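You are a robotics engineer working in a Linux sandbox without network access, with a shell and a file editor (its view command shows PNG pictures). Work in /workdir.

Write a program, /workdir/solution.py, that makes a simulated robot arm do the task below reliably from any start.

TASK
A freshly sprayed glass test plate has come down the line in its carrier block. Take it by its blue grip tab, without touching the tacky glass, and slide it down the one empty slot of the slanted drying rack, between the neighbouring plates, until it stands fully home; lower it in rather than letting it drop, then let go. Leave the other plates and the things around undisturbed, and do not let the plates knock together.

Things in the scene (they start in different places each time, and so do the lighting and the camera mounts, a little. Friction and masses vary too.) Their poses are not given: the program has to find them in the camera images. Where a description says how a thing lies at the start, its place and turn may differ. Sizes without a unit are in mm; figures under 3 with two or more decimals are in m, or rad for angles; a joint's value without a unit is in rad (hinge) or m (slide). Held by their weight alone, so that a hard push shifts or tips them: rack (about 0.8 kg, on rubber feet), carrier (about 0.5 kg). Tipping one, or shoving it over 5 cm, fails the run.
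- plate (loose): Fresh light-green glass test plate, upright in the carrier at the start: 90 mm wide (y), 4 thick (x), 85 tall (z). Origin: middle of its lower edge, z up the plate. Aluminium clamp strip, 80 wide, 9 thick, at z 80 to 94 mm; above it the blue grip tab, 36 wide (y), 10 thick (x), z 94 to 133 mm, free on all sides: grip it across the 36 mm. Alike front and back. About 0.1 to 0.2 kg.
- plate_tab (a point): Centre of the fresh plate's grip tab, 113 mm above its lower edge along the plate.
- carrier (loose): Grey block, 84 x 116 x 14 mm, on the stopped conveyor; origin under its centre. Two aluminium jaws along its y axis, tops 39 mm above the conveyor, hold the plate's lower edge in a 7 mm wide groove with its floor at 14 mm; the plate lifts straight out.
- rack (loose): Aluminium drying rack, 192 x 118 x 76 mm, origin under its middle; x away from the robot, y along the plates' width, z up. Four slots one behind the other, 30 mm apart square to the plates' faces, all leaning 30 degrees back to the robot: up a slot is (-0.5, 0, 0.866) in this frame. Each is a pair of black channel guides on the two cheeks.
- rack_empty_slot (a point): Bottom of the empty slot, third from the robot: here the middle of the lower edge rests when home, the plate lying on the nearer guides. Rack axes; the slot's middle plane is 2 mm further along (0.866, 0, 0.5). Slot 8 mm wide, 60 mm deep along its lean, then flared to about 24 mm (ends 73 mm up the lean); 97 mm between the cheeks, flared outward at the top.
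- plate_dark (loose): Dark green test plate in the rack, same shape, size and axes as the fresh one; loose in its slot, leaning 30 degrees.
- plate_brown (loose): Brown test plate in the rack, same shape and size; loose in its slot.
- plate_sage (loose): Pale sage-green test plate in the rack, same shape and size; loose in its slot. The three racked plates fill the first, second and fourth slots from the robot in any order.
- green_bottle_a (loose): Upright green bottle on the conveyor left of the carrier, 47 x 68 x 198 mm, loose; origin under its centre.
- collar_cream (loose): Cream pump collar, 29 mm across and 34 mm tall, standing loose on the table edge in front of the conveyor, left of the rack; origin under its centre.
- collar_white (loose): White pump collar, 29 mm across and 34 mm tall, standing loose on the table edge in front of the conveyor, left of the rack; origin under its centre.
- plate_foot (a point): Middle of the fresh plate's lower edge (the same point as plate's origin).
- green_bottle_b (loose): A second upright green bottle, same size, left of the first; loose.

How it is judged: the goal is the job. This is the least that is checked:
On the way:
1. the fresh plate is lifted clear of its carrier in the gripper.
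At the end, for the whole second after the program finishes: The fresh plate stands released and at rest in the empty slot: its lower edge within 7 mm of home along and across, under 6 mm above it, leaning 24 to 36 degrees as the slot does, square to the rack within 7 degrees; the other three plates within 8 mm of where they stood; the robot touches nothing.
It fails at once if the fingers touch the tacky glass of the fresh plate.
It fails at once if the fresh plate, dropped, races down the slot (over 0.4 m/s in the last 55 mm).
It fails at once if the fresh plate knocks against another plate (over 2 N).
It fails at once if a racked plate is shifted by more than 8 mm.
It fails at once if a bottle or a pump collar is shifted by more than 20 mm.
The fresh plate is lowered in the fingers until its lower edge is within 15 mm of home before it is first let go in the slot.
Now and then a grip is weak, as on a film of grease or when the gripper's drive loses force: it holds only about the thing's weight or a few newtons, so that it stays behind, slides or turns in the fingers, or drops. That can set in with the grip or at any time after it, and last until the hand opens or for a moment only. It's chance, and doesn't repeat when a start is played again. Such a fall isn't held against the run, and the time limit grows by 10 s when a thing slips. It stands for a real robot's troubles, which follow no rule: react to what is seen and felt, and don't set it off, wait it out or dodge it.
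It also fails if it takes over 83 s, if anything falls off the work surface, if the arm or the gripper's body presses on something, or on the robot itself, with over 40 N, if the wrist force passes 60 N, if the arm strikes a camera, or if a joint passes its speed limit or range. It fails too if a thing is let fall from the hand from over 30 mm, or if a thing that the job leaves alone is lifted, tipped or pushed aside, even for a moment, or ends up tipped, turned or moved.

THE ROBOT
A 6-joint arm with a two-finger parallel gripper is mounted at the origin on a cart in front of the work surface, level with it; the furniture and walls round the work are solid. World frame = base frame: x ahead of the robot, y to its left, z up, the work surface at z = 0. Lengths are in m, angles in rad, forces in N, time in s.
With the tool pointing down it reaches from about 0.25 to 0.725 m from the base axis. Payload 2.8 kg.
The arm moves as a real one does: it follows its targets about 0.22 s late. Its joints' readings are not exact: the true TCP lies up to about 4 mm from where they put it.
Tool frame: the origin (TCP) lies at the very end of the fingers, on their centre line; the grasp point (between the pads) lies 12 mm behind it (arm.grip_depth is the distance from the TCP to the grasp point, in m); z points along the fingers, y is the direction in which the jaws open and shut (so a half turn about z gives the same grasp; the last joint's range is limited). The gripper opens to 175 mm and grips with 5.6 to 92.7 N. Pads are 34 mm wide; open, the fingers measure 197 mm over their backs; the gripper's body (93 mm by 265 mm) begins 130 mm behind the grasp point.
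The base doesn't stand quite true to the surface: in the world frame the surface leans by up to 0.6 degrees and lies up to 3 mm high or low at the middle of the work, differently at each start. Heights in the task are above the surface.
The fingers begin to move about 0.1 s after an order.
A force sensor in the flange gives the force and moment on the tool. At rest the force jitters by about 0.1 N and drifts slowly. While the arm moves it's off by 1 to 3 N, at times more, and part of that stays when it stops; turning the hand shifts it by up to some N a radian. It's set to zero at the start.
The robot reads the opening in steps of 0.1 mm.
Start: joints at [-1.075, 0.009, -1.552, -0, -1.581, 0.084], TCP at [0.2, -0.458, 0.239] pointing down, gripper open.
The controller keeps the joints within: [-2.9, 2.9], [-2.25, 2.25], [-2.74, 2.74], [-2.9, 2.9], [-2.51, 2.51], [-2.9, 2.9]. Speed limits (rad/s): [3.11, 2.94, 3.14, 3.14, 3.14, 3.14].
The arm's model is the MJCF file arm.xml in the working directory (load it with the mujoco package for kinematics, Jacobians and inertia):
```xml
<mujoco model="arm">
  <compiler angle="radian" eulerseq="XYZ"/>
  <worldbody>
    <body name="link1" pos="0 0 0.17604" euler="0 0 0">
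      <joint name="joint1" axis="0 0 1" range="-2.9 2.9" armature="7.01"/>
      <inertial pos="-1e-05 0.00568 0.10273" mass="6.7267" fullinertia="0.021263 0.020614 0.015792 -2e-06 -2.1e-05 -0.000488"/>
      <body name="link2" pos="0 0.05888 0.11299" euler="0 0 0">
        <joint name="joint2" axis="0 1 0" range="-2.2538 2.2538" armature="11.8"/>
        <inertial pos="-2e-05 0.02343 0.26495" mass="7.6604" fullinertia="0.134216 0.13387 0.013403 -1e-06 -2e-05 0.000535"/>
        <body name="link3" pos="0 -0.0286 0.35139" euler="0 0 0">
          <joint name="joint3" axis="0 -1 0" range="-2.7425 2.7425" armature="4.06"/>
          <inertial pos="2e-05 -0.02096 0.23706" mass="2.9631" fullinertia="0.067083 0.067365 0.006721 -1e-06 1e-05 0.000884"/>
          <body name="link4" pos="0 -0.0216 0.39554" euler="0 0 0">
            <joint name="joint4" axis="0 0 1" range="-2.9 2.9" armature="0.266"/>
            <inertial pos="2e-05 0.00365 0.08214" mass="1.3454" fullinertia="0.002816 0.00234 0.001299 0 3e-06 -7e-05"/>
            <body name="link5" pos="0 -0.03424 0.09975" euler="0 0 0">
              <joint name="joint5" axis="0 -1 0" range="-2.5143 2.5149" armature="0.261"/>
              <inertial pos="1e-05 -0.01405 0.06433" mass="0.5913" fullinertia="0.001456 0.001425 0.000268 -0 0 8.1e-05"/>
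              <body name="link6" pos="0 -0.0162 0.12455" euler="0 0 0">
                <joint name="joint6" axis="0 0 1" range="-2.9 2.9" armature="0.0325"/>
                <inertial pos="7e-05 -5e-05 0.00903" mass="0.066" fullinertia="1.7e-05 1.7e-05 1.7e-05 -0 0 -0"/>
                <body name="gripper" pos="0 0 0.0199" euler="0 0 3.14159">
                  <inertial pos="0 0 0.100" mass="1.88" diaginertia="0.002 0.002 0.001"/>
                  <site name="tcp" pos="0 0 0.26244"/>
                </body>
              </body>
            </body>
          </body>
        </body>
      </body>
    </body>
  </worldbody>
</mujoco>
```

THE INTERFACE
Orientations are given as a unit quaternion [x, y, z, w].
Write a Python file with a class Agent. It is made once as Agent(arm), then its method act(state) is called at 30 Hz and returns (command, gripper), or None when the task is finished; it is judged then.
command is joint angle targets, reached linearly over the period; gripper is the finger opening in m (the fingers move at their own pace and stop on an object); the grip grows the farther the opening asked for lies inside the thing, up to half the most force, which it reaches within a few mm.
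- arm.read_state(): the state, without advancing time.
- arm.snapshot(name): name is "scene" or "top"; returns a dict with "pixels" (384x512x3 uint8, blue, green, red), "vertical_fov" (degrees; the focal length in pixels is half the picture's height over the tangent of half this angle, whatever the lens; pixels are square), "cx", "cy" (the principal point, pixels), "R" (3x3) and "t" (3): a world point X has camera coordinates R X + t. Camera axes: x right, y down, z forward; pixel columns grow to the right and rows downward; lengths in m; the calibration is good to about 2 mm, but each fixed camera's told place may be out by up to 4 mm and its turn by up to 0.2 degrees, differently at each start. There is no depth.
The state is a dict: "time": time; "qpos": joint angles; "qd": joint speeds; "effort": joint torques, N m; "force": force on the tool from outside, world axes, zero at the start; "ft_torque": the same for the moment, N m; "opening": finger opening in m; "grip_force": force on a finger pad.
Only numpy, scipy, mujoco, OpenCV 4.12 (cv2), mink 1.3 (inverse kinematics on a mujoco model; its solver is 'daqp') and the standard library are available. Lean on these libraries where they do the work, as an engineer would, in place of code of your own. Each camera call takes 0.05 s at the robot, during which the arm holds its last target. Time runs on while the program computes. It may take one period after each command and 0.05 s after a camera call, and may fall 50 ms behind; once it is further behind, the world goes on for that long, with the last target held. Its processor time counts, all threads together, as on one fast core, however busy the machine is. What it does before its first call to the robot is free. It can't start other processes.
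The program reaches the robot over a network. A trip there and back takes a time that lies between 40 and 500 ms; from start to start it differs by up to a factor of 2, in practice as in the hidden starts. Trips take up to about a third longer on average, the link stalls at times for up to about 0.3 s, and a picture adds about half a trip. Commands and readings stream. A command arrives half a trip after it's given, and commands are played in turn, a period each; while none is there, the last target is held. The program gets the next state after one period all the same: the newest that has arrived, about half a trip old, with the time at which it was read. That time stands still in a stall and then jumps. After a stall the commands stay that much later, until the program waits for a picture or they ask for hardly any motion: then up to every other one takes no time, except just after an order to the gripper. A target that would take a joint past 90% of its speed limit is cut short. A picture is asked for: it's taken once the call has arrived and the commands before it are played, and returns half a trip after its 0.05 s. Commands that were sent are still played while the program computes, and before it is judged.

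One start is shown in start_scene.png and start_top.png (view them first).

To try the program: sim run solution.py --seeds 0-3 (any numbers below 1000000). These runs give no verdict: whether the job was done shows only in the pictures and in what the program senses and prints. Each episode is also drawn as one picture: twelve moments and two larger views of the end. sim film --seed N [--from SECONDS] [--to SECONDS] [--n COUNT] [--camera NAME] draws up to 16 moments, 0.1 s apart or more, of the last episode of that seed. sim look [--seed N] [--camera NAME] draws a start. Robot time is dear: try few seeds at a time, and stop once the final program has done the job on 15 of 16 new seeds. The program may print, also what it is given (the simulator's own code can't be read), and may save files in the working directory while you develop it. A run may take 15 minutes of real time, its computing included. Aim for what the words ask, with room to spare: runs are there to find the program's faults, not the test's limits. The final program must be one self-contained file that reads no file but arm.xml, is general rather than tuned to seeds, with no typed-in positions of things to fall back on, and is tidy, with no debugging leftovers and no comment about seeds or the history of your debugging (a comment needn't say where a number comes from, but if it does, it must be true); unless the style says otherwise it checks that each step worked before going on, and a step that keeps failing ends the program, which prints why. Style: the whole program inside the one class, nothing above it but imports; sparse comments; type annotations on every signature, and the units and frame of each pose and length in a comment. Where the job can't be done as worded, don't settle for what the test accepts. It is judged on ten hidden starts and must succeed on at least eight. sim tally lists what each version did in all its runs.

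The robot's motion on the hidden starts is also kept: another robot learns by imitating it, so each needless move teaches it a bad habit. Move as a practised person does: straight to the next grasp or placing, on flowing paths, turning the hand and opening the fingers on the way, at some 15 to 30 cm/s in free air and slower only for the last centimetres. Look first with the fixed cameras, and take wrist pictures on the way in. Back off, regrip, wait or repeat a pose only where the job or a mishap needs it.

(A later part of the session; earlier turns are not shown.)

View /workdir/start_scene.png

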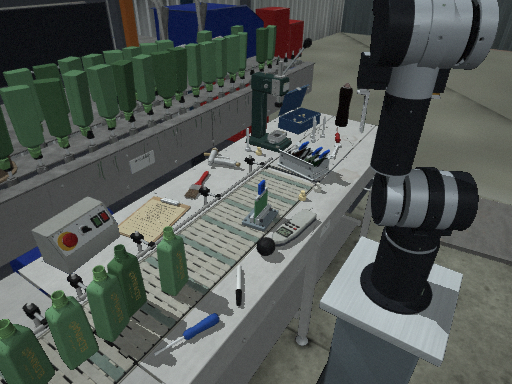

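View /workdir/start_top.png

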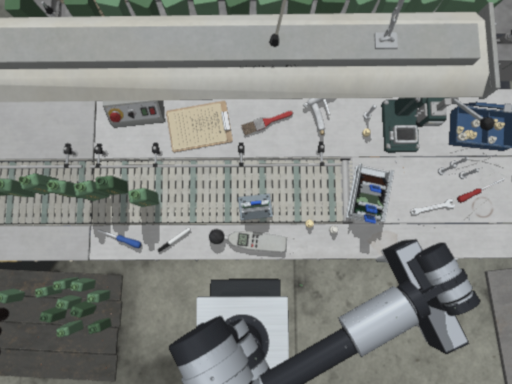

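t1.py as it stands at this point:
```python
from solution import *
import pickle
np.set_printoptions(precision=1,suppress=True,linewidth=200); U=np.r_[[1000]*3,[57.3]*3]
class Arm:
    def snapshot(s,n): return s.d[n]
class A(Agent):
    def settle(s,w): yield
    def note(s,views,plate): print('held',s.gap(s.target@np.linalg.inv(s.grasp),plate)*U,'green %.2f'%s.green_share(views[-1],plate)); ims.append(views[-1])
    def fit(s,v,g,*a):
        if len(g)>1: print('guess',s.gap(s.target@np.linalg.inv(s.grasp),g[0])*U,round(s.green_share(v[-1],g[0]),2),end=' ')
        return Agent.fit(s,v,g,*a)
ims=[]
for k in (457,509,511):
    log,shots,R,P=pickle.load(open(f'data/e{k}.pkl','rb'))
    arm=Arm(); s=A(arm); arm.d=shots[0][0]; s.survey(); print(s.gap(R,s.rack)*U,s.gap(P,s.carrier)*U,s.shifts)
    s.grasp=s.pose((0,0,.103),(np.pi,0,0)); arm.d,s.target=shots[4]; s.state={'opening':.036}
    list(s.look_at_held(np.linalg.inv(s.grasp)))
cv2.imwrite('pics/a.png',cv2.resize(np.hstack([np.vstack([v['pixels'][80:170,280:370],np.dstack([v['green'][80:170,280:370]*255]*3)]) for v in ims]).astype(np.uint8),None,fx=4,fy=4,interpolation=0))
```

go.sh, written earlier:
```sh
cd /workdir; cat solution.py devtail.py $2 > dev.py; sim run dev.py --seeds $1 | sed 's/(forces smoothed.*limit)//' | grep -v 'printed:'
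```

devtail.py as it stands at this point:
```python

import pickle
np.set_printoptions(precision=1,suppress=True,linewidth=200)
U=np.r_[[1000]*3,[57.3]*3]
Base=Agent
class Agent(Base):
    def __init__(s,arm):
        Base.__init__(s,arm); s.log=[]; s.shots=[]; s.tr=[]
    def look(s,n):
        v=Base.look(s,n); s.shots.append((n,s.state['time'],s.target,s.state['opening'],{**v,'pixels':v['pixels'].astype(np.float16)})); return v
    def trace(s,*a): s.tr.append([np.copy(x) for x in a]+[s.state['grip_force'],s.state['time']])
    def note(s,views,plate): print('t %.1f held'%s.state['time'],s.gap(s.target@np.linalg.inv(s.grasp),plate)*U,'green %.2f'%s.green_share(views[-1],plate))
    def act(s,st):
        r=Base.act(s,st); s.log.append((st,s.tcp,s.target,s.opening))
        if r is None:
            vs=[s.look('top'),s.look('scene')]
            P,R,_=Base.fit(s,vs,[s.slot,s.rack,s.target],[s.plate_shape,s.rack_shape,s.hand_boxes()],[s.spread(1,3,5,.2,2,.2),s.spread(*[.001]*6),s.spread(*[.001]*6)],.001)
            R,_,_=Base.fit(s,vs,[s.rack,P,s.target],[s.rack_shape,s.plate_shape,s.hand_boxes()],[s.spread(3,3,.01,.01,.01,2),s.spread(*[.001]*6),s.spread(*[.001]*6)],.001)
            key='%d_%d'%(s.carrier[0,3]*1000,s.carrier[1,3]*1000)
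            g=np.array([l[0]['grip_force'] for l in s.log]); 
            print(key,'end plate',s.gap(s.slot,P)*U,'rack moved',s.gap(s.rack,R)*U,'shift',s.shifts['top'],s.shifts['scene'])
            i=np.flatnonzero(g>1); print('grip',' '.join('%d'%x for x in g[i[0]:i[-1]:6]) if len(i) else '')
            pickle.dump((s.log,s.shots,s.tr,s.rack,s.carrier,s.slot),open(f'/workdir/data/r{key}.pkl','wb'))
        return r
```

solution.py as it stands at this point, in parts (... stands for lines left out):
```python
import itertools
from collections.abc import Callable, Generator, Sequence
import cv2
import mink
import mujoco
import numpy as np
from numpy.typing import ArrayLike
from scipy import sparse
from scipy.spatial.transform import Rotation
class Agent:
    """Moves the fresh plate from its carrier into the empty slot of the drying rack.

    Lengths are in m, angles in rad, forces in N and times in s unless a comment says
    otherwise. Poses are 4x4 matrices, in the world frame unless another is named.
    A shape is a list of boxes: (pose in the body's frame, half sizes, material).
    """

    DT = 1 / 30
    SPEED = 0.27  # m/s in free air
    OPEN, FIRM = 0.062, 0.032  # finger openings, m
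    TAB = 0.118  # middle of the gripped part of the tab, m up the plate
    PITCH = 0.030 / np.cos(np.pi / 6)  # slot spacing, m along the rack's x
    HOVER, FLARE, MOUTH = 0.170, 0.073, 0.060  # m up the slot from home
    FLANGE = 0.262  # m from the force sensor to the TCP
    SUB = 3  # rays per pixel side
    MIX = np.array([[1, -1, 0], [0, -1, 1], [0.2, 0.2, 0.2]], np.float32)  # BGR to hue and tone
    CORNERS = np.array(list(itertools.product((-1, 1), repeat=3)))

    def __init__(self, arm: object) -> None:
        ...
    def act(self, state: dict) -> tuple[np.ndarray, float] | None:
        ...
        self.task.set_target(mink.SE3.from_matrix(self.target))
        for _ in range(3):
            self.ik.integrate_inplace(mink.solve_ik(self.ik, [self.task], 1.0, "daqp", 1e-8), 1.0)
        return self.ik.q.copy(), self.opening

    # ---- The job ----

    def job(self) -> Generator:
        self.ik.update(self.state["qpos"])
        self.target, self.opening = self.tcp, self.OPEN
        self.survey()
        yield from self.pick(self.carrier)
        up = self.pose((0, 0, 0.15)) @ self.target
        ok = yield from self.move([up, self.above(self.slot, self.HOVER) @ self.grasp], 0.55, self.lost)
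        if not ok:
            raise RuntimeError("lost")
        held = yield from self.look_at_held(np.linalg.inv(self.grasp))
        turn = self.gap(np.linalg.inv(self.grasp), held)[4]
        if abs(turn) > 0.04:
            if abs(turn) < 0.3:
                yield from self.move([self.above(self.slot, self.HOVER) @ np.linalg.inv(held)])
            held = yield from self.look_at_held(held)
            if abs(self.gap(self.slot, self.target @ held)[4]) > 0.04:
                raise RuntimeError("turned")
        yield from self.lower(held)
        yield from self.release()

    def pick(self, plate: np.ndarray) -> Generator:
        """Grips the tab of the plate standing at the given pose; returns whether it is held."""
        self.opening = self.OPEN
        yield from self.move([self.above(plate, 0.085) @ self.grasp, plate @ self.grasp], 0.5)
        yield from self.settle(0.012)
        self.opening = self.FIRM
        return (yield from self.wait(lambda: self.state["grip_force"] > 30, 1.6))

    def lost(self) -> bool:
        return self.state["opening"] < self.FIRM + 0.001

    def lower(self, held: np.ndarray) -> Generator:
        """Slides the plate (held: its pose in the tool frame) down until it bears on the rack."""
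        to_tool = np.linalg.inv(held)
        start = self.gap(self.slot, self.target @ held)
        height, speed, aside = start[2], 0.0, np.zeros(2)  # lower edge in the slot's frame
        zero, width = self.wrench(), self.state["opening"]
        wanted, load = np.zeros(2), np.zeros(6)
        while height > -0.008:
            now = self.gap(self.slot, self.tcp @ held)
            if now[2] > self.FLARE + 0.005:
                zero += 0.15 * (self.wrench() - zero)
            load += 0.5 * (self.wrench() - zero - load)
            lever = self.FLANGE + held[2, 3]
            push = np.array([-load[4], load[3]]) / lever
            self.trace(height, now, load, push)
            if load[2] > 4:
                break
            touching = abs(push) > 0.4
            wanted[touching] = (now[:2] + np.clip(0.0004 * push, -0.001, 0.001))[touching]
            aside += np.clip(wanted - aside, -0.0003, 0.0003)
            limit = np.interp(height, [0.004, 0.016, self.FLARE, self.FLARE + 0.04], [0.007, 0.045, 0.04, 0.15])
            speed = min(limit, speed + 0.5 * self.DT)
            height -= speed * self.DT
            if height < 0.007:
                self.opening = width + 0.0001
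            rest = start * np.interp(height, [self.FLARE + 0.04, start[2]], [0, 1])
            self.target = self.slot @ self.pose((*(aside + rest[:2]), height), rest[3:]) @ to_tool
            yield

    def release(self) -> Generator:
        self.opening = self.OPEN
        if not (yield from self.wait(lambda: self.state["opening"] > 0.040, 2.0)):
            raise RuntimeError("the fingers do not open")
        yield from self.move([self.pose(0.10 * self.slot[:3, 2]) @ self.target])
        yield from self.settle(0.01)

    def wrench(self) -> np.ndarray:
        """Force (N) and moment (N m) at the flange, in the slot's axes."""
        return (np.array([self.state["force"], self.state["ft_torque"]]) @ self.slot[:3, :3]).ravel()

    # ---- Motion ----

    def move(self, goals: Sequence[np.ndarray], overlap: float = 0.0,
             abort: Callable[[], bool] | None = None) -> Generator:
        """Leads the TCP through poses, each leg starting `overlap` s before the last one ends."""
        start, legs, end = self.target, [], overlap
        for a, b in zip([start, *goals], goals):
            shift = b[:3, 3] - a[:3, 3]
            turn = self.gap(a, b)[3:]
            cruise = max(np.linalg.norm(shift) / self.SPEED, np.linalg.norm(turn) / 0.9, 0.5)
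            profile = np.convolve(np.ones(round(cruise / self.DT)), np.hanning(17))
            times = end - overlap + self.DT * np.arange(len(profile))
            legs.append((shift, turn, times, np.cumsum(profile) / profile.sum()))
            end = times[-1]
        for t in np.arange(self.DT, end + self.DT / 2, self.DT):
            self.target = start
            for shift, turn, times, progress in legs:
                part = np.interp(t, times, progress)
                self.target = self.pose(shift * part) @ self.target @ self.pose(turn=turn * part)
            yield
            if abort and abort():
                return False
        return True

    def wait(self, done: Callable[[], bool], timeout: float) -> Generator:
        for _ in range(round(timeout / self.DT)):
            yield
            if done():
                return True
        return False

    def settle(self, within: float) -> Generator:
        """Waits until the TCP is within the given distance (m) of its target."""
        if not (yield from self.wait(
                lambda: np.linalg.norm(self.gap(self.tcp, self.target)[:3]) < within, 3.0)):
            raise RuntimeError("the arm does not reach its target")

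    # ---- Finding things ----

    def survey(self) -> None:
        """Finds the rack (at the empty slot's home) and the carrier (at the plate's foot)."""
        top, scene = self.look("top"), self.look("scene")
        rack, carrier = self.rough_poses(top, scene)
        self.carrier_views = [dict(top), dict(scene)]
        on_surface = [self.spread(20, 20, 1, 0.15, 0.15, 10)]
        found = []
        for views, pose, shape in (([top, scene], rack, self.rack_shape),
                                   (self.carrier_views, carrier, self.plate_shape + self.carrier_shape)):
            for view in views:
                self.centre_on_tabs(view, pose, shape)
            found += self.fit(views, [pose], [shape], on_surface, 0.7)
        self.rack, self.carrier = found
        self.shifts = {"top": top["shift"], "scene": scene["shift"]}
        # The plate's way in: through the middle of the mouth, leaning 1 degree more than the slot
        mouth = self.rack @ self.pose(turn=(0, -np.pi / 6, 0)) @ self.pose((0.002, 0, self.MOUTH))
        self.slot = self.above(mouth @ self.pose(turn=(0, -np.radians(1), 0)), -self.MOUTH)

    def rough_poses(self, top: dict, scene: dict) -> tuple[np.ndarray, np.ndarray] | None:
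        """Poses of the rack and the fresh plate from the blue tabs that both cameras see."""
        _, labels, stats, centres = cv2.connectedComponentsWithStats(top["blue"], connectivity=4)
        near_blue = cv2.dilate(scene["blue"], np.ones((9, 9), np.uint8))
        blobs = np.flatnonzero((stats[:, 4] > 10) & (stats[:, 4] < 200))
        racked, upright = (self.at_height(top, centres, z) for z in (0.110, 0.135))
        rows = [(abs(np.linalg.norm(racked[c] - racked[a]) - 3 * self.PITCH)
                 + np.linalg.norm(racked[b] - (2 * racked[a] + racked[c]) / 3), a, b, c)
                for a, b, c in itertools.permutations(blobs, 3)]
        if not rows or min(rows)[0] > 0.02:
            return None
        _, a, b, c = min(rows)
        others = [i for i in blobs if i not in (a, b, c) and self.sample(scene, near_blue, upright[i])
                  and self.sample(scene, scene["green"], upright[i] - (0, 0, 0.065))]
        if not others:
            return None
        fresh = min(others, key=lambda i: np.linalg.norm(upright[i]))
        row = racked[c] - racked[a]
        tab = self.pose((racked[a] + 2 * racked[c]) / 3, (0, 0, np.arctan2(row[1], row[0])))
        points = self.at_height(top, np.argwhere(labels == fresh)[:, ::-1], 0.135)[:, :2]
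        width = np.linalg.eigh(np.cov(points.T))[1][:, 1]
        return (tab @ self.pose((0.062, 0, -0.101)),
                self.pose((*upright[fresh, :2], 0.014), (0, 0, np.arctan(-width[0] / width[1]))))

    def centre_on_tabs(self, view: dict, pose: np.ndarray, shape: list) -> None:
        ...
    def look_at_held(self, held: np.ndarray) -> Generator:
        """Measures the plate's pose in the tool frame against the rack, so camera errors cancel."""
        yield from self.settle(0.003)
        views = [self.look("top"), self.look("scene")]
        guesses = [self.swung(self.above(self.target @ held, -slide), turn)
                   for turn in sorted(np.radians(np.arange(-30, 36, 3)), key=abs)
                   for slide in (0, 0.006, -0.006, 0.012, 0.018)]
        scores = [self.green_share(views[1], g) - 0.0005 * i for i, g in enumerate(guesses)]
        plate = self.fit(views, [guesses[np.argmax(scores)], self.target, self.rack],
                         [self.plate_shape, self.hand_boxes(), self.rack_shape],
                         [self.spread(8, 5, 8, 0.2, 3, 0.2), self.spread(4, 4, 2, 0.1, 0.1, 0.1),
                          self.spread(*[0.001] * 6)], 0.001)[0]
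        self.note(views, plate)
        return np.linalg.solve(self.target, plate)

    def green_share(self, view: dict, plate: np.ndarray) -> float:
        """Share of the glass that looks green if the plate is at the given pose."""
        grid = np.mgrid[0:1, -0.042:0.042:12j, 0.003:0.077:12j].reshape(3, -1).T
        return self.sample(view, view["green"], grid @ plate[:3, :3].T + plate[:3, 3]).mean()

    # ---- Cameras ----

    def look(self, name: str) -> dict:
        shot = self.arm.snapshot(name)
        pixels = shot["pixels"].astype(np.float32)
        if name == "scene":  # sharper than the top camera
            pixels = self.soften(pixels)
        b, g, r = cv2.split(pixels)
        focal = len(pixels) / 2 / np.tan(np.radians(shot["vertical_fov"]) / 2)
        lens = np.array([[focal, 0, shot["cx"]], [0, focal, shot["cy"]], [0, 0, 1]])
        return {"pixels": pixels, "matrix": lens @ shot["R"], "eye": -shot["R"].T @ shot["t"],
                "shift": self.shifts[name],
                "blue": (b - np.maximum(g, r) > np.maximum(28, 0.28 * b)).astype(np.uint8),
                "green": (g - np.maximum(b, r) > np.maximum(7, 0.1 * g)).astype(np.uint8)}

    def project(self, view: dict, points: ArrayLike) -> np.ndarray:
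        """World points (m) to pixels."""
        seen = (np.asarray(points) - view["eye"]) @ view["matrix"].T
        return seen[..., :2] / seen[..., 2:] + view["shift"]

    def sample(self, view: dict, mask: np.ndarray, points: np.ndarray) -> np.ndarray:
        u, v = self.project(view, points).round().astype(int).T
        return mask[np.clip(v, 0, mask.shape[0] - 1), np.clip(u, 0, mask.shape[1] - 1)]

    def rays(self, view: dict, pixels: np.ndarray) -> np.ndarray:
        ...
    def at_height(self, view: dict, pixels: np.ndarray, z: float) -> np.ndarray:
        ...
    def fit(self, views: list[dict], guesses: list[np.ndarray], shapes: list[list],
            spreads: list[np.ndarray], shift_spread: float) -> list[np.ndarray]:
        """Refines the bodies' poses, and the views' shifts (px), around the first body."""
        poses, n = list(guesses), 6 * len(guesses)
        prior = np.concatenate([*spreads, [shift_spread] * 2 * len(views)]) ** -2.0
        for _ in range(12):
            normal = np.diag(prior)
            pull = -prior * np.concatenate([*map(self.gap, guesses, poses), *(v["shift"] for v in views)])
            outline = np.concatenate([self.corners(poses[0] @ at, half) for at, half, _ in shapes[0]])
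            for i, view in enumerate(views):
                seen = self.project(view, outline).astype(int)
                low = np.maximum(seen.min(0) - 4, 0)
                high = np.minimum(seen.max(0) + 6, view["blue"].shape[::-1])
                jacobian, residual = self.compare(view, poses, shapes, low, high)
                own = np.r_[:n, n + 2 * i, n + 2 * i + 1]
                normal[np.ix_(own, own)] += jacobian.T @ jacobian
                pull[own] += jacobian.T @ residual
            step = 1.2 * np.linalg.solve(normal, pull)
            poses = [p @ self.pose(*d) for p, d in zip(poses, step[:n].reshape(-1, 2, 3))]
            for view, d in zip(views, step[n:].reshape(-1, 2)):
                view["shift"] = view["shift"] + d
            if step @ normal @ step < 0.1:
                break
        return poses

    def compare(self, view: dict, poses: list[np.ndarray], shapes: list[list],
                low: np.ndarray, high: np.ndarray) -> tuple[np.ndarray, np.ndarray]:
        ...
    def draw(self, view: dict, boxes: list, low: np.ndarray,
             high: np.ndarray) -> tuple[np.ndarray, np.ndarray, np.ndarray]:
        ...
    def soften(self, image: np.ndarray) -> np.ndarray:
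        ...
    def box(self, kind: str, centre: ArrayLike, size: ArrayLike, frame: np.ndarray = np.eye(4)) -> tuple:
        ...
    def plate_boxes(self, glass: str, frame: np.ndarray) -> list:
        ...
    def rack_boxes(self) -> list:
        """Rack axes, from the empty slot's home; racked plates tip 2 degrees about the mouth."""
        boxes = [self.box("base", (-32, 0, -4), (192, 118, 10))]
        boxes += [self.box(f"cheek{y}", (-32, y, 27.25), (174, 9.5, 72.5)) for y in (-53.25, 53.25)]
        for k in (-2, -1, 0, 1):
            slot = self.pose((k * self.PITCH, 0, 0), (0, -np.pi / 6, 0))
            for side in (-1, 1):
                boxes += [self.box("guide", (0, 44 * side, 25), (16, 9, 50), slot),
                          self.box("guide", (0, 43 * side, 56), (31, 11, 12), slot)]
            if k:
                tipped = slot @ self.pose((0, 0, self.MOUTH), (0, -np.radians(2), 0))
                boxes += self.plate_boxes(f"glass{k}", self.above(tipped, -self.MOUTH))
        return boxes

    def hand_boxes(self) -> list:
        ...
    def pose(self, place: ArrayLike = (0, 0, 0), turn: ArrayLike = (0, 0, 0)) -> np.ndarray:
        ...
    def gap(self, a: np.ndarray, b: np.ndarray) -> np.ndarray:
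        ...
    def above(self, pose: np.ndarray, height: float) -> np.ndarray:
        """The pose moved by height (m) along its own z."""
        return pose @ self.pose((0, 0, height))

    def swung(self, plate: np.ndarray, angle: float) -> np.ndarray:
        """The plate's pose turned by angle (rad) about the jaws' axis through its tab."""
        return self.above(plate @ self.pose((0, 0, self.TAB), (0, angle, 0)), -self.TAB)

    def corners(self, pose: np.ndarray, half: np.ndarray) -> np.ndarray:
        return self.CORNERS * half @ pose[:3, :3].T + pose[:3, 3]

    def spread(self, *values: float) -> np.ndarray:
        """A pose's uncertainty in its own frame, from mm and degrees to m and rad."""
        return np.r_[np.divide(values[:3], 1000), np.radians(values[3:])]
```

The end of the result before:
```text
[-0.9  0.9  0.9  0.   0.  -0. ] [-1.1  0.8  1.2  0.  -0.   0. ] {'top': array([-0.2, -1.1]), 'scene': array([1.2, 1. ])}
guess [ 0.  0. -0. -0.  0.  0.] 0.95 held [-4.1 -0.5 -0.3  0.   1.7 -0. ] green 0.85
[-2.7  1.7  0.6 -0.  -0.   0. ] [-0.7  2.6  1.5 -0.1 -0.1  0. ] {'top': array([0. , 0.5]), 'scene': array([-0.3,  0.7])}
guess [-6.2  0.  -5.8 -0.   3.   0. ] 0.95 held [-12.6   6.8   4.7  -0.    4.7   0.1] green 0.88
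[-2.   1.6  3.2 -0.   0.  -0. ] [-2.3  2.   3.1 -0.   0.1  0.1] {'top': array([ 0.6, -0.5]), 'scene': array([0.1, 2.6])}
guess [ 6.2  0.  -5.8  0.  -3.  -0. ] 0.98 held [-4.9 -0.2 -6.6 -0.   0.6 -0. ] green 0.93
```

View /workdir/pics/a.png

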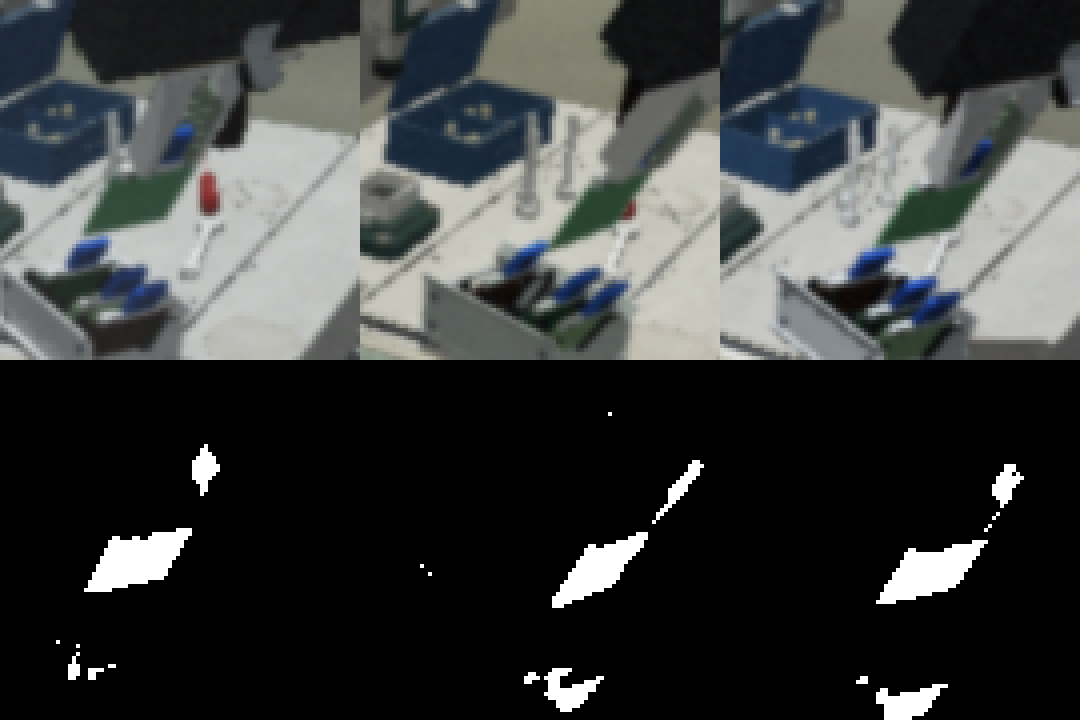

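```bash
cd /workdir; python - <<'E'
t=open('solution.py').read()
t=t.replace('''[*map(self.gap, guesses, poses), *(v["shift"] for v in views)])''','''[*map(self.gap, guesses, poses),
                                            *(v["shift"] - v["prior"] for v in views)])''')
t=t.replace('''"shift": self.shifts[name],''','''"shift": self.shifts[name], "prior": self.shifts[name],''')
open('solution.py','w').write(t)
E
cat > tr.py <<'E'
import pickle,sys,numpy as np
np.set_printoptions(precision=1,suppress=True,linewidth=200)
for k in sys.argv[2:]:
    print(k)
    log,shots,tr,*_=pickle.load(open(k if '/' in k else f'data/r{k}.pkl','rb'))
    for h,now,load,push,g,t in tr[::int(sys.argv[1])]: print('%.2f %.1f'%(t,h*1000),now[:3]*1000,load[:3],push,'%.3f'%load[5],round(g))
    i=[j for j,l in enumerate(log) if l[0]['time']>=tr[-1][-1]][0]; S=_[2]
    print([(round(float((l[0]['force']-log[i-25][0]['force'])@S[:3,2]),1),round(l[0]['grip_force'])) for l in log[i-6:i+20]])
E
python t1.py && bash go.sh 0-2 && python tr.py 4 data/r*.pkl
```

```text
[-0.9  0.9  0.9  0.   0.  -0. ] [-1.1  0.8  1.2  0.  -0.   0. ] {'top': array([-0.2, -1.1]), 'scene': array([1.2, 1. ])}
guess [ 0.  0. -0. -0.  0.  0.] 0.95 held [-1.9  1.7  5.5  0.1  0.8 -0. ] green 0.92
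[-2.7  1.7  0.6 -0.  -0.   0. ] [-0.7  2.6  1.5 -0.1 -0.1  0. ] {'top': array([0. , 0.5]), 'scene': array([-0.3,  0.7])}
guess [-6.2  0.  -5.8 -0.   3.   0. ] 0.95 held [-10.9   7.4   5.8  -0.    4.6   0.1] green 0.90
[-2.   1.6  3.2 -0.   0.  -0. ] [-2.3  2.   3.1 -0.   0.1  0.1] {'top': array([ 0.6, -0.5]), 'scene': array([0.1, 2.6])}
guess [ 6.2  0.  -5.8  0.  -3.  -0. ] 0.98 held [-1.2  4.7  6.4 -0.   0.2 -0. ] green 0.93
seed 0: ran (15.64 s, 0.35 s of it while the program computed)
  peaks : {'wrist_N': 23.42, 'joint_speed': 0.22}
    t 6.8 held [-1.1  1.9  3.6  0.1  0.8 -0. ] green 0.88
    456_-123 end plate [-0.  -0.7 -0.1  0.  -1.5 -0. ] rack moved [ 0.1 -0.1 -0.  -0.  -0.  -0.1] shift [-0.2 -1.1] [1.2 1. ]
    grip 26 46 46 46 46 46 46 46 46 46 46 46 46 46 46 46 46 46 46 46 46 46 46 46 46 46 46 46 13 13 13 12 12
seed 1: ran (17.34 s, 0.38 s of it while the program computed)
  peaks : {'wrist_N': 12.6, 'joint_speed': 0.27}
    t 8.4 held [-3.9  5.3  5.4 -0.   1.7  0.1] green 0.85
    507_70 end plate [-0.2 -0.4  0.3 -0.  -1.5 -0. ] rack moved [ 0.2  0.2 -0.   0.   0.   0.1] shift [0.  0.5] [-0.3  0.7]
    grip 45 45 45 45 45 45 45 45 45 45 45 45 45 45 45 45 45 45 45 45 45 45 45 45 45 45 45 45 45 45 45 45 45 16 14 10
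seed 2: ran (16.62 s, 0.28 s of it while the program computed)
  peaks : {'wrist_N': 18.57, 'joint_speed': 0.27}
    t 7.4 held [ 0.8  4.1  3.5 -0.  -0.1 -0. ] green 0.90
    509_-75 end plate [-0.1 -0.4  0.3  0.  -1.7  0. ] rack moved [-0.2  0.2  0.   0.  -0.   0. ] shift [ 0.6 -0.5] [0.1 2.6]
    grip 46 46 46 46 46 46 46 46 46 46 46 46 46 46 46 46 46 46 46 46 46 46 46 46 46 46 46 46 46 46 46 12 12 12 10 10
seed 0 drawn, picture: /workdir/pics/film_18_0.png
seed 1 drawn, picture: /workdir/pics/film_18_1.png
seed 2 drawn, picture: /workdir/pics/film_18_2.png
3 run
data/r456_-123.pkl
6.81 173.6 [ -2.1   4.3 174.5] [0. 0. 0.] [-0.  0.] 0.000 46
7.85 168.0 [ -1.1   1.9 173.6] [-0.   0.5  0. ] [0.  0.1] -0.002 46
7.98 153.6 [ -1.1   1.9 173.6] [ 0.   0.4 -0.1] [0.  0.1] 0.010 46
8.11 133.6 [ -0.8   1.9 173.5] [0.1 0.3 0. ] [-0.  0.] 0.005 46
8.22 113.6 [  0.8   1.6 172.1] [ 0.1 -0.1  1. ] [0. 0.] -0.003 46
8.36 96.0 [  1.    1.2 163.9] [ 0.4 -0.9  0.3] [-0. -0.] -0.002 46
8.46 84.0 [  0.6   0.6 153.2] [-0.1 -0.   0.3] [0. 0.] 0.004 46
8.66 75.9 [ -0.1  -0.8 125.7] [-0.  -0.7 -1.1] [-0. -0.] -0.007 46
8.78 70.2 [ -0.6  -1.8 109.6] [ 0.6  0.6 -0.7] [-0. -0.] 0.002 46
8.92 64.8 [-0.9 -2.  93.9] [-0.3 -0.2  0.1] [-0. -0.] 0.003 46
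9.04 59.3 [-0.4 -1.2 83.7] [ 0.1 -0.1  0.2] [-0. -0.] 0.006 46
9.18 53.8 [-0.  -0.4 75.5] [0.3 0.3 0.2] [0.  0.1] 0.006 46
9.32 48.2 [ 0.3 -0.1 69.4] [0.2 0.5 0.1] [-0.  0.] 0.002 46
9.44 42.6 [ 0.3 -0.  64.1] [0.  0.4 0.6] [-0.  0.] -0.002 46
9.56 36.8 [ 0.1 -0.  59.1] [0.3 0.6 0. ] [0.1 0. ] -0.008 46
9.72 31.1 [-0.2  0.  52.2] [0.9 0.2 0.5] [0.8 0. ] -0.035 46
9.85 25.2 [-0.6  0.  46.5] [2.3 0.5 1.4] [1.9 0.1] -0.068 46
9.97 19.3 [-0.7  0.  42. ] [ 1.9 -0.1  1.8] [2.6 0.1] -0.105 46
10.07 13.4 [-0.5  0.  37.9] [1.8 0.6 1.9] [2.3 0.1] -0.091 46
10.22 9.2 [-0.3  0.  31.6] [1.7 0.4 1.6] [2.1 0.1] -0.084 46
10.37 6.6 [-0.1  0.  25.4] [2.1 0.1 1.3] [2.  0.1] -0.078 46
10.51 4.8 [ 0.   0.  19.2] [2.  0.6 1.6] [1.8 0.2] -0.073 46
10.66 3.7 [ 0.1  0.  13.2] [2.8 0.2 1.1] [1.9 0.1] -0.078 46
10.79 2.8 [0.2 0.  9.3] [ 2.  -0.3  1.5] [1.6 0.1] -0.079 24
10.89 1.9 [0.1 0.  7.2] [1.7 0.3 1.3] [1.3 0.1] -0.066 13
11.04 0.9 [0.3 0.  5.1] [1.2 0.5 0.6] [1.1 0.1] -0.050 13
11.18 0.0 [0.5 0.  3.8] [0.5 0.2 0.5] [0.8 0.1] -0.046 13
11.32 -0.9 [0.6 0.  2.8] [ 0.3 -0.1  0.4] [0.7 0.1] -0.028 13
11.45 -1.9 [0.8 0.  2. ] [-0.1  0.5  4.5] [0.5 0.2] 0.008 13
[(-0.5, 13), (-0.6, 13), (-0.5, 13), (0.2, 13), (1.9, 13), (3.6, 13), (4.9, 13), (5.1, 13), (5.6, 13), (6.6, 13), (8.1, 13), (9.3, 13), (10.8, 13), (11.2, 13), (16.3, 12), (18.5, 12), (19.9, 12), (22.1, 12), (24.8, 12), (-0.3, 0), (1.0, 0), (-0.9, 0), (-0.5, 0), (-0.7, 0), (-0.6, 0), (-0.6, 0)]
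data/r507_70.pkl
8.43 175.4 [ -4.    8.3 175.6] [0. 0. 0.] [-0.  0.] 0.000 46
9.58 169.8 [ -3.9   5.3 175.4] [0.1 0.2 0.2] [0. 0.] 0.007 46
9.77 155.4 [ -3.9   5.3 175.4] [0.2 0.2 0.1] [0. 0.] 0.007 46
9.90 135.4 [ -3.7   5.1 175.3] [-0.1  0.1  0.1] [-0.  0.] -0.002 46
10.03 115.4 [ -1.7   3.6 174.1] [0.1 0.1 0.4] [0. 0.] 0.002 46
10.07 97.4 [ -0.9   2.5 172.2] [ 0.8 -0.1  0.6] [ 0.1 -0. ] -0.003 46
10.27 84.9 [ -1.5   1.2 152.5] [ 0.4 -0.2  0. ] [-0.1 -0. ] -0.001 46
10.43 76.5 [ -0.9   0.1 129.3] [-0.1  0.   0. ] [-0.1 -0. ] -0.004 46
10.54 70.6 [ -0.6  -0.8 115. ] [-0.6 -0.5 -0.9] [-0.  -0.1] -0.001 46
10.68 65.2 [ -0.6  -0.6 100.9] [-0.5 -0.3 -0. ] [-0.1 -0. ] 0.001 46
10.83 59.8 [ 0.1 -0.3 87.4] [-0.5  0.5  0.3] [0. 0.] 0.002 46
10.93 54.3 [ 0.  -0.1 81. ] [ 0.   0.1 -0.1] [-0.  0.] -0.002 46
11.07 48.7 [ 0.1 -0.  73.1] [-0.1 -0.1  0.6] [-0.  0.] 0.010 46
11.21 43.1 [ 0.3 -0.1 67.4] [ 0.1 -0.5  0.4] [-0. -0.] -0.001 46
11.35 37.4 [ 0.2 -0.1 61.4] [-0.   0.3 -0. ] [-0.  0.] -0.002 46
11.49 31.6 [ 0.1 -0.1 55.4] [ 0.2 -0.2 -0.2] [0. 0.] -0.011 46
11.63 25.7 [ 0.1 -0.  49.4] [-0.4 -0.3  0.2] [-0.  0.] 0.005 46
11.76 19.8 [ 0.1 -0.  44.1] [ 0.1 -0.3 -0. ] [-0.  0.] -0.003 46
11.88 13.9 [-0.   0.  38.8] [ 0.1 -0.3  0.5] [-0. -0.] -0.004 46
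12.03 9.5 [-0.2  0.1 32.2] [ 1.1 -0.5  0.2] [0.3 0. ] -0.008 46
12.12 6.8 [-0.4  0.2 28. ] [ 1.2 -0.1  0. ] [ 0.8 -0. ] 0.019 46
12.28 5.0 [-0.7  0.2 21.2] [2.  0.1 1.8] [ 1.9 -0.2] 0.074 46
12.43 3.8 [-0.6  0.3 14.6] [ 3.3 -0.7  2.3] [ 2.7 -0.2] 0.109 46
12.57 2.9 [-0.4  0.2 10.4] [ 3.2 -0.   2.5] [ 2.8 -0.2] 0.107 46
12.70 2.0 [-0.4  0.2  7.4] [2.9 0.1 2.8] [ 2.5 -0.1] 0.110 17
12.83 1.0 [-0.2  0.1  5.5] [ 2.4 -0.2  2. ] [ 2.2 -0.1] 0.090 16
[(2.8, 16), (2.8, 16), (2.2, 16), (1.9, 16), (2.2, 16), (3.7, 16), (5.9, 15), (7.4, 15), (6.8, 14), (7.7, 14), (7.3, 13), (8.1, 13), (9.7, 11), (10.1, 10), (10.9, 9), (11.3, 8), (12.3, 8), (12.6, 7), (14.2, 6), (13.2, 6), (1.5, 0), (2.9, 0), (1.8, 0), (2.0, 0), (1.6, 0), (1.8, 0)]
data/r509_-75.pkl
7.42 173.5 [  0.4   6.9 173.9] [0. 0. 0.] [-0.  0.] 0.000 46
8.51 168.0 [  0.8   4.1 173.5] [-0.  -0.  -0.1] [-0.  0.] 0.003 46
8.65 153.5 [  0.8   4.1 173.5] [ 0.1  0.1 -0. ] [-0.  0.] 0.003 46
8.77 133.5 [  1.1   4.  173.4] [-0.1 -0.  -0.1] [-0.   0.1] -0.003 46
8.85 113.5 [  2.1   3.3 172.8] [0.2 0.1 0.6] [-0.  0.] 0.005 46
9.03 96.0 [  2.2   0.9 161.4] [-0.2 -0.8  0.6] [ 0. -0.] -0.006 46
9.15 84.0 [  0.9   0.7 145.6] [ 0.4 -0.2 -0.5] [-0.  0.] 0.005 46
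9.31 75.8 [ -0.2   0.1 123.3] [ 0.1  0.2 -0.4] [0. 0.] -0.006 46
9.44 70.1 [ -0.7  -0.4 105.7] [ 0.2  0.1 -0.2] [ 0. -0.] -0.002 46
9.58 64.7 [-0.8 -0.2 90.8] [ 0.  -0.  -0.6] [-0.  0.] -0.000 46
9.62 59.3 [-0.7 -0.1 88. ] [-0.3 -0.1 -0.1] [-0. -0.] 0.008 46
9.85 53.8 [ 0.1 -0.1 74.2] [-0.3 -0.1  0. ] [0. 0.] -0.001 46
9.98 48.2 [ 0.1 -0.  69.5] [-0.3 -0.1  0.3] [-0.   0.1] 0.005 46
10.12 42.5 [ 0.6 -0.2 65.3] [ 0.2 -0.   0.3] [0.  0.1] -0.003 46
10.25 36.8 [ 0.3 -0.1 60. ] [ 0.1 -0.5  0.4] [-0.  0.] -0.001 46
10.32 31.0 [ 0.1 -0.  56.9] [ 0.1  0.1 -0.3] [0. 0.] 0.008 46
10.51 25.2 [-0.1  0.  49.1] [0.2 0.1 0.8] [ 0.2 -0. ] 0.004 46
10.62 19.3 [-0.3  0.1 44.4] [0.7 0.2 0.7] [ 0.7 -0. ] 0.018 46
10.78 13.4 [-0.7  0.1 37.1] [1.6 0.4 1.6] [ 1.7 -0.1] 0.053 46
10.92 9.2 [-0.9  0.2 31.3] [ 2.5 -0.3  2.2] [ 2.3 -0.1] 0.088 46
11.04 6.6 [-0.7  0.1 26. ] [2.2 0.1 2.1] [ 1.9 -0. ] 0.072 46
11.12 4.8 [-0.6  0.1 22.4] [1.8 0.3 2.4] [ 1.8 -0.1] 0.059 46
11.31 3.7 [-0.5  0.1 14.7] [1.9 0.1 2.3] [ 1.6 -0.1] 0.051 46
11.45 2.8 [-0.4  0.1 10.1] [ 1.5 -0.4  1.6] [ 1.5 -0.1] 0.038 46
11.53 1.9 [-0.4  0.1  8.3] [1.  0.  0.8] [ 1.2 -0.1] 0.046 14
11.72 0.9 [-0.2  0.1  5.3] [1.1 0.4 0.9] [ 1. -0.] 0.043 13
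11.85 0.0 [-0.1  0.1  4. ] [1.5 0.3 1.2] [ 0.8 -0. ] 0.028 13
11.97 -0.9 [-0.   0.1  3.1] [1.1 0.3 1.3] [ 0.6 -0. ] 0.020 13
12.04 -1.9 [ 0.1 -0.   2.6] [ 1.  -0.1  3.5] [ 0.5 -0. ] 0.013 12
[(-1.1, 13), (-0.6, 13), (-0.6, 13), (-0.7, 13), (0.8, 13), (2.5, 12), (4.6, 12), (6.4, 11), (9.2, 11), (5.1, 10), (7.4, 10), (10.9, 10), (12.6, 10), (1.7, 10), (6.5, 10), (12.1, 10), (15.1, 10), (16.5, 10), (17.9, 10), (18.3, 10), (-1.2, 0), (-0.3, 0), (-0.3, 0), (-0.7, 0), (-0.8, 0), (0.3, 0)]
```

View /workdir/pics/film_18_1.png

```bash
cd /workdir; cat > endpic.py <<'E'
import pickle,sys,cv2,numpy as np
rows=[]
for k in sys.argv[1:]:
    log,shots,tr,R,C,S=pickle.load(open(k,'rb')); ims=[]
    for sh in shots[-2:]:
        v=sh[-1]; h=v['matrix']@((S@[0,0,.07,1])[:3]-v['eye']); u,w=(h[:2]/h[2]).astype(int)
        ims.append(cv2.resize(v['pixels'][w-36:w+36,u-36:u+36].astype(np.uint8),None,fx=3,fy=3,interpolation=cv2.INTER_CUBIC))
    rows.append(np.vstack(ims))
n=min(8,len(rows)); rows+=[rows[0]*0]*(-len(rows)%n)
cv2.imwrite('pics/a.png',np.vstack([np.hstack(rows[i:i+n]) for i in range(0,len(rows),n)]))
E
python endpic.py data/r*.pkl
```

View /workdir/pics/a.png

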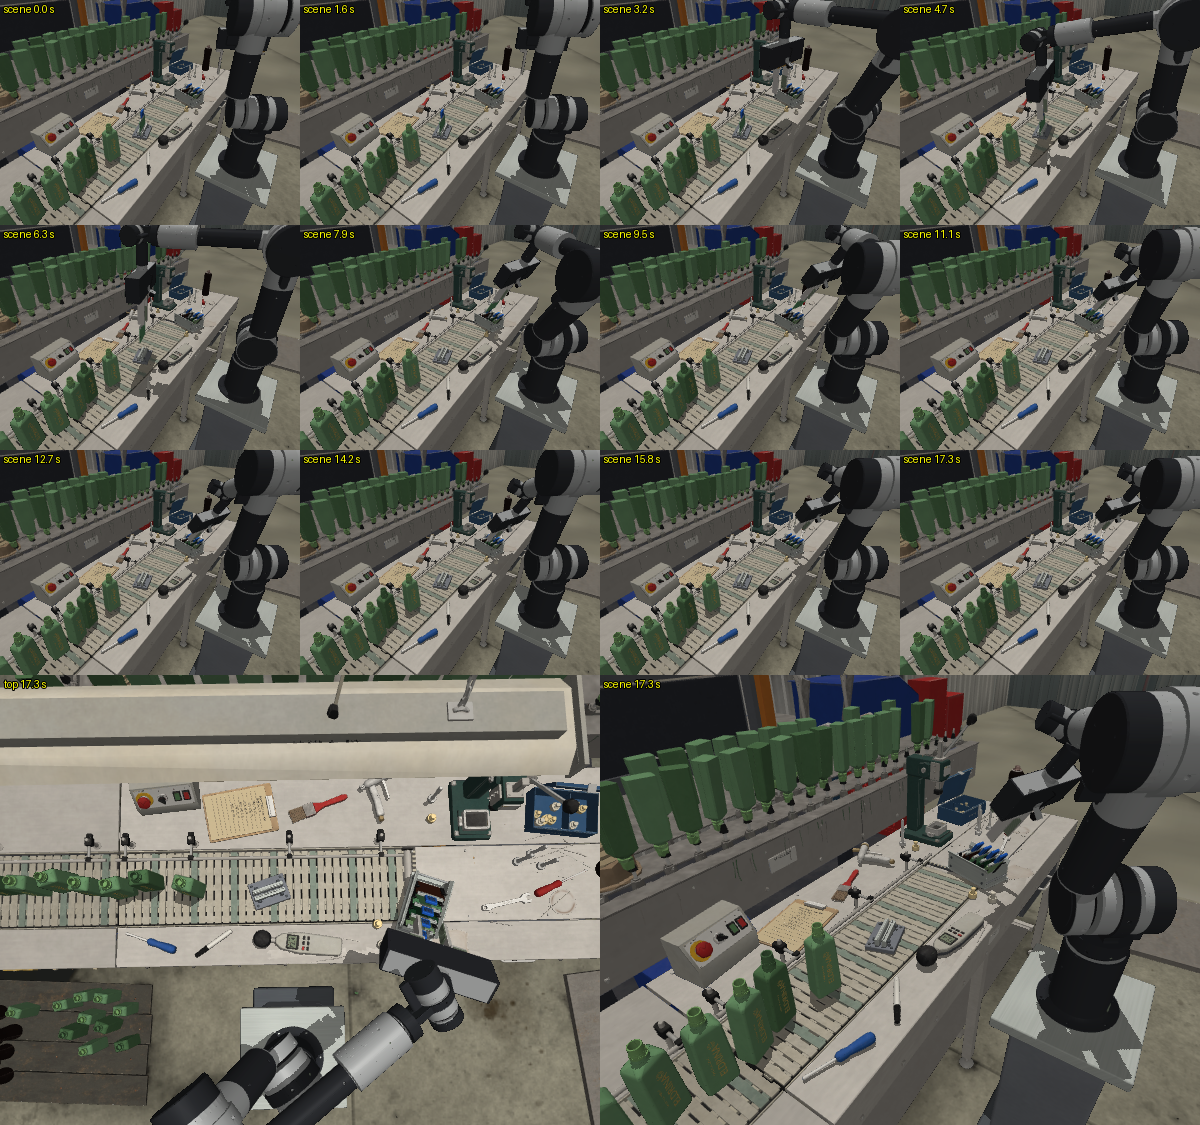

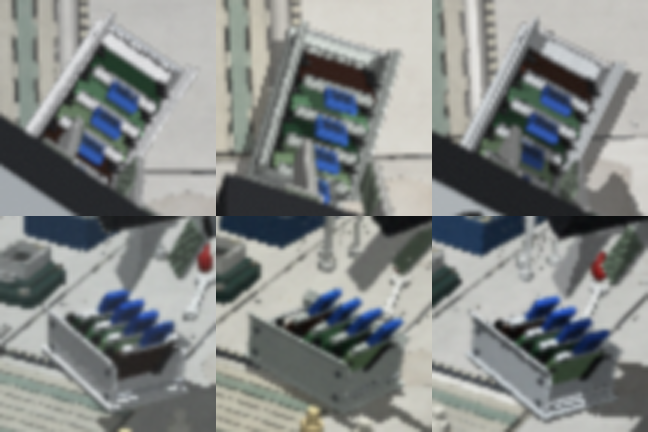

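```bash
cd /workdir; python - <<'E'
t=open('solution.py').read()
a=t.index("    def job("); b=t.index("    def wrench(")
t=t[:a]+'''    def job(self) -> Generator:
        self.ik.update(self.state["qpos"])
        self.target, self.opening = self.tcp, self.OPEN
        if not any(self.survey() for _ in range(self.TRIES)):
            raise RuntimeError("cannot find the fresh plate and the rack")
        plate = self.carrier
        for _ in range(self.TRIES):
            if (yield from self.pick(plate)) and (yield from self.carry()):
                break
            plate = yield from self.find_again()
        else:
            raise RuntimeError("the plate keeps slipping out of the fingers")
        held = np.linalg.inv(self.grasp)  # the plate in the tool frame
        for _ in range(self.TRIES):
            held = yield from self.look_at_held(held)
            tilt = self.gap(self.slot, self.target @ held)[4]
            if abs(tilt) > self.MOST_TILT:
                yield from self.lean_hand(0.5 * tilt)
            elif (yield from self.lower(held)):
                break
            else:
                yield from self.back_out(self.HOVER - self.gap(self.slot, self.target @ held)[2])
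        else:
            raise RuntimeError("the plate does not go down the slot")
        yield from self.let_go()
        yield from self.back_out(0.10)
        self.check_home()

    def pick(self, plate: np.ndarray) -> Generator:
        """Grips the tab of the plate standing at the given pose; returns whether it holds."""
        grasp = plate @ self.grasp
        over_it = np.linalg.norm(self.gap(grasp, self.target)[:2]) < 0.01
        way_in = [] if over_it else [self.pose((0, 0, 0.085)) @ grasp]
        yield from self.move([*way_in, grasp], 0.5)
        yield from self.settle(0.012)
        self.opening = self.FIRM
        return (yield from self.wait(lambda: self.state["grip_force"] > 30, 1.6))

    def carry(self) -> Generator:
        """Lifts the plate out and takes it above the slot; returns whether it came along."""
        way = [self.pose((0, 0, 0.15)) @ self.target, self.above(self.slot, self.HOVER) @ self.grasp]
        return (yield from self.move(way, 0.55, self.empty_handed))

    def lean_hand(self, angle: float) -> Generator:
        """Leans the hand back by angle (rad) to make up for a plate that has swung in it."""
        now = self.gap(self.slot, self.target @ np.linalg.inv(self.grasp))[4]
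        hover = self.swung(self.above(self.slot, self.HOVER), np.clip(now - angle, -0.3, 0.3))
        yield from self.move([hover @ self.grasp])

    def lower(self, held: np.ndarray) -> Generator:
        """Slides the plate down the slot, giving way sideways; returns False if it is blocked.

        held is the plate's pose in the tool frame; positions (m) are those of its lower edge in
        the slot's frame. A plate that has swung in the fingers is turned back in the slot's mouth.
        """
        start = self.gap(self.slot, self.target @ held)
        swing = self.gap(np.linalg.inv(self.grasp), held)[4]
        swing -= np.clip(swing, -0.05, 0.05)
        tilt = np.clip(start[4], -abs(swing), abs(swing))
        pivot = (held[2, 3] + self.TOP) / 2
        in_mouth = 0.04 / (1 + 8 * abs(swing))
        heights = [0.003, 0.014, 0.045, 0.050, self.FLARE, self.FLARE + 0.04]
        speeds = [0.006, 0.05, 0.05, in_mouth, in_mouth, 0.15]
        height, speed, aside, wanted = start[2], 0.0, np.zeros(2), np.zeros(2)
        zero, load, width = self.wrench(), np.zeros(6), self.state["opening"]
        while height > -0.007 and not self.empty_handed():
            now = self.gap(self.slot, self.tcp @ self.swung(held, -swing, pivot))
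            if now[2] > self.FLARE + 0.05:
                zero += 0.15 * (self.wrench() - zero)
            load += 0.5 * (self.wrench() - zero - load)
            push = np.array([-load[4], load[3]]) / (self.FLANGE + held[2, 3])  # N, from the moment
            self.trace(height, now, load, push)
            if now[2] < 0.007 and load[2] > 2.5 + abs(push).sum():
                self.target = self.tcp
                break
            if load[2] > 8 or np.linalg.norm(push) > (7 if now[2] < self.FLARE + 0.005 else 1):
                self.target = self.tcp
                return False
            if now[2] < (0.050 if swing else self.FLARE):
                wanted = np.where(abs(push) > 0.4, now[:2] + np.clip(0.0005 * push, -0.001, 0.001), wanted)
            aside += np.clip(wanted - aside, -0.0003, 0.0003)
            speed = min(np.interp(height, heights, speeds), speed + 0.5 * self.DT)
            height -= speed * self.DT
            if height < 0.005:  # a light grip lets the tab slide at touchdown
                self.opening = min(width + 0.0002, 0.0358)
            offset = start * np.interp(height, [self.FLARE + 0.04, start[2]], [0, 1])
            swung = np.interp(height, [0.050, 0.068], [0, 1])
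            offset[4] = np.interp(height, [self.FLARE + 0.04, start[2]], [tilt * swung, start[4]])
            plate = self.slot @ self.pose((*(aside + offset[:2]), height), offset[3:])
            self.target = plate @ np.linalg.inv(self.swung(held, (swung - 1) * swing, pivot))
            yield
        return True

    def let_go(self) -> Generator:
        self.opening = self.OPEN
        if not (yield from self.wait(lambda: self.state["opening"] > 0.039, 2.0)):
            raise RuntimeError("the fingers do not open")

    def back_out(self, distance: float) -> Generator:
        """Draws the hand up along the slot by distance (m)."""
        yield from self.move([self.pose(distance * self.slot[:3, 2]) @ self.target])

    def empty_handed(self) -> bool:
        return self.state["opening"] < self.FIRM + 0.001

'''+t[b:]
t=t.replace('''    def survey(self) -> None:''','''    def survey(self) -> bool:''')
t=t.replace('''        rack, carrier = self.rough_poses(top, scene)
        self.carrier_views = [dict(top), dict(scene)]
''','''        rough = self.rough_poses(top, scene)
        if rough is None:
            return False
        rack, carrier = rough
        copies = [dict(top), dict(scene)]
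''').replace("(self.carrier_views, carrier,","(copies, carrier,")
a=t.index("        # The plate's way in"); b=t.index("    def rough_poses")
t=t[:a]+'''        # The slot's middle at its bottom, z up the slot, with offsets (m) measured by touch
        self.slot = self.rack @ self.pose(turn=(0, -np.radians(30.5), 0)) @ self.pose((0.004, 0, 0.003))
        return self.green_share(copies[1], self.carrier) > 0.5

'''+t[b:]
t=t.replace('''        self.note(views, plate)
        return np.linalg.solve(self.target, plate)
''','''        self.note(views, plate)
        if self.green_share(views[1], plate) < 0.5:
            raise RuntimeError("the plate is not in the fingers")
        return np.linalg.solve(self.target, plate)

    def find_again(self) -> Generator:
        """After a failed grip: the pose of the plate, which may now lean in the carrier."""
        yield from self.let_go()
        yield from self.settle(0.003)
        view = self.look("scene")
        guesses = [self.carrier @ self.pose((0, y, 0), (0, lean, 0))
                   for y in (0, 0.005, -0.005) for lean in (0, 0.06, -0.06, 0.12, -0.12)]
        guess = max(guesses, key=lambda g: self.green_share(view, g))
        plate = self.fit([view], [guess, self.carrier, self.target],
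                         [self.plate_shape, self.carrier_shape, self.hand_boxes()],
                         [self.spread(1, 4, 0.5, 0.1, 4, 0.5), self.spread(*[0.001] * 6),
                          self.spread(3, 3, 2, 0.1, 0.1, 0.1)], 0.5)[0]
        self.note([view], plate)
        if self.green_share(view, plate) < 0.5:
            raise RuntimeError("the plate has fallen")
        return plate

    def check_home(self) -> None:
        view = self.look("scene")
        home = self.racked(0)
        plate = self.fit([view], [home, self.rack], [self.plate_shape, self.rack_shape],
                         [self.spread(0.5, 1, 5, 0.1, 1, 0.1), self.spread(*[0.001] * 6)], 0.001)[0]
        tab = self.above(plate, self.TOP - 0.006)[:3, 3]
        if self.gap(home, plate)[2] > 0.005 or not self.sample(view, view["blue"], tab):
            raise RuntimeError("the plate is not seen standing home")
        print("The plate stands home in the slot.")
''')
t=t.replace('''                tipped = slot @ self.pose((0, 0, self.MOUTH), (0, -np.radians(2), 0))
                boxes += self.plate_boxes(f"glass{k}", self.above(tipped, -self.MOUTH))
        return boxes
''','''                boxes += self.plate_boxes(f"glass{k}", self.racked(k))
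        return boxes

    def racked(self, k: int) -> np.ndarray:
        """Pose (m, rack's frame) of a plate k slots past the empty one, tipped about the mouth."""
        slot = self.pose((k * self.PITCH, 0, 0), (0, -np.pi / 6, 0))
        return self.swung(slot, -np.radians(2), self.MOUTH)
''').replace("Rack axes, from the empty slot's home; racked plates tip 2 degrees about the mouth.","In the rack's axes, from the empty slot's home.")
a=t.index("    def swung"); b=t.index("    def corners")
t=t[:a]+'''    def swung(self, plate: np.ndarray, angle: float, pivot: float = 0.119) -> np.ndarray:
        """The plate's pose turned by angle (rad) about its y axis, `pivot` m up the plate."""
        return self.above(plate @ self.pose((0, 0, pivot), (0, angle, 0)), -pivot)

'''+t[b:]
t=t.replace("    TAB = 0.118  # middle of the gripped part of the tab, m up the plate\n","    TOP = 0.133  # the tab's top, m up the plate\n    MOST_TILT = 0.33  # rad off the slot's lean at which a plate still clears its neighbours\n").replace("    DT = 1 / 30\n","    DT = 1 / 30\n    TRIES = 4\n")
open('solution.py','w').write(t)
t=open('devtail.py').read()
t=t.replace("            pickle.dump","            if s.tr: print('touch z %.1f cmd %.1f'%(s.tr[-1][1][2]*1000,s.tr[-1][0]*1000),'push min',np.min([x[3] for x in s.tr],0),'max',np.max([x[3] for x in s.tr],0),'aside',s.tr[-1][1][:2]*1000)\n            pickle.dump")
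t=t.replace("' '.join('%d'%x for x in g[i[0]:i[-1]:6])","' '.join('%dx%d'%(k,len(list(x))) for k,x in itertools.groupby(g[i[0]:i[-1]]//5*5))")
open('devtail.py','w').write(t)
E
rm data/r*.pkl; bash go.sh 3-4
```

```text
seed 3: ran (17.38 s, 0.49 s of it while the program computed)
  peaks : {'wrist_N': 18.43, 'joint_speed': 0.28}
    t 7.4 held [-4.6  1.1  1.4 -0.   3.8  0. ] green 0.86
    Stopped: the plate is not seen standing home
    489_-110 end plate [-0.2 -1.  -2.9 -0.  -2.5 -0. ] rack moved [-0.3  0.1 -0.  -0.  -0.  -0.1] shift [0.3 0.1] [-0.5  0.6]
    grip 45x6 35x1 25x2 20x45 45x123 5x37
    touch z 0.7 cmd -3.0 push min [-0.2 -0. ] max [3.7 0.5] aside [ 0.5 -0.1]
seed 4: ran (16.97 s, 0.42 s of it while the program computed)
  peaks : {'wrist_N': 12.44, 'joint_speed': 0.24}
    t 7.9 held [-3.4  3.3  2.9 -0.   1.4 -0. ] green 0.87
    Stopped: the plate is not seen standing home
    505_-4 end plate [-0.5 -1.8 -2.6  0.  -2.4  0. ] rack moved [-0.1  0.1  0.  -0.  -0.   0. ] shift [-0.1  0.9] [-0.6 -1.1]
    grip 45x183 25x1 5x41
    touch z -0.5 cmd -4.2 push min [-0.2 -0.1] max [0.3 0.4] aside [ 0.6 -0.2]
seed 3 drawn, picture: /workdir/pics/film_20_3.png
seed 4 drawn, picture: /workdir/pics/film_20_4.png
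2 run
```

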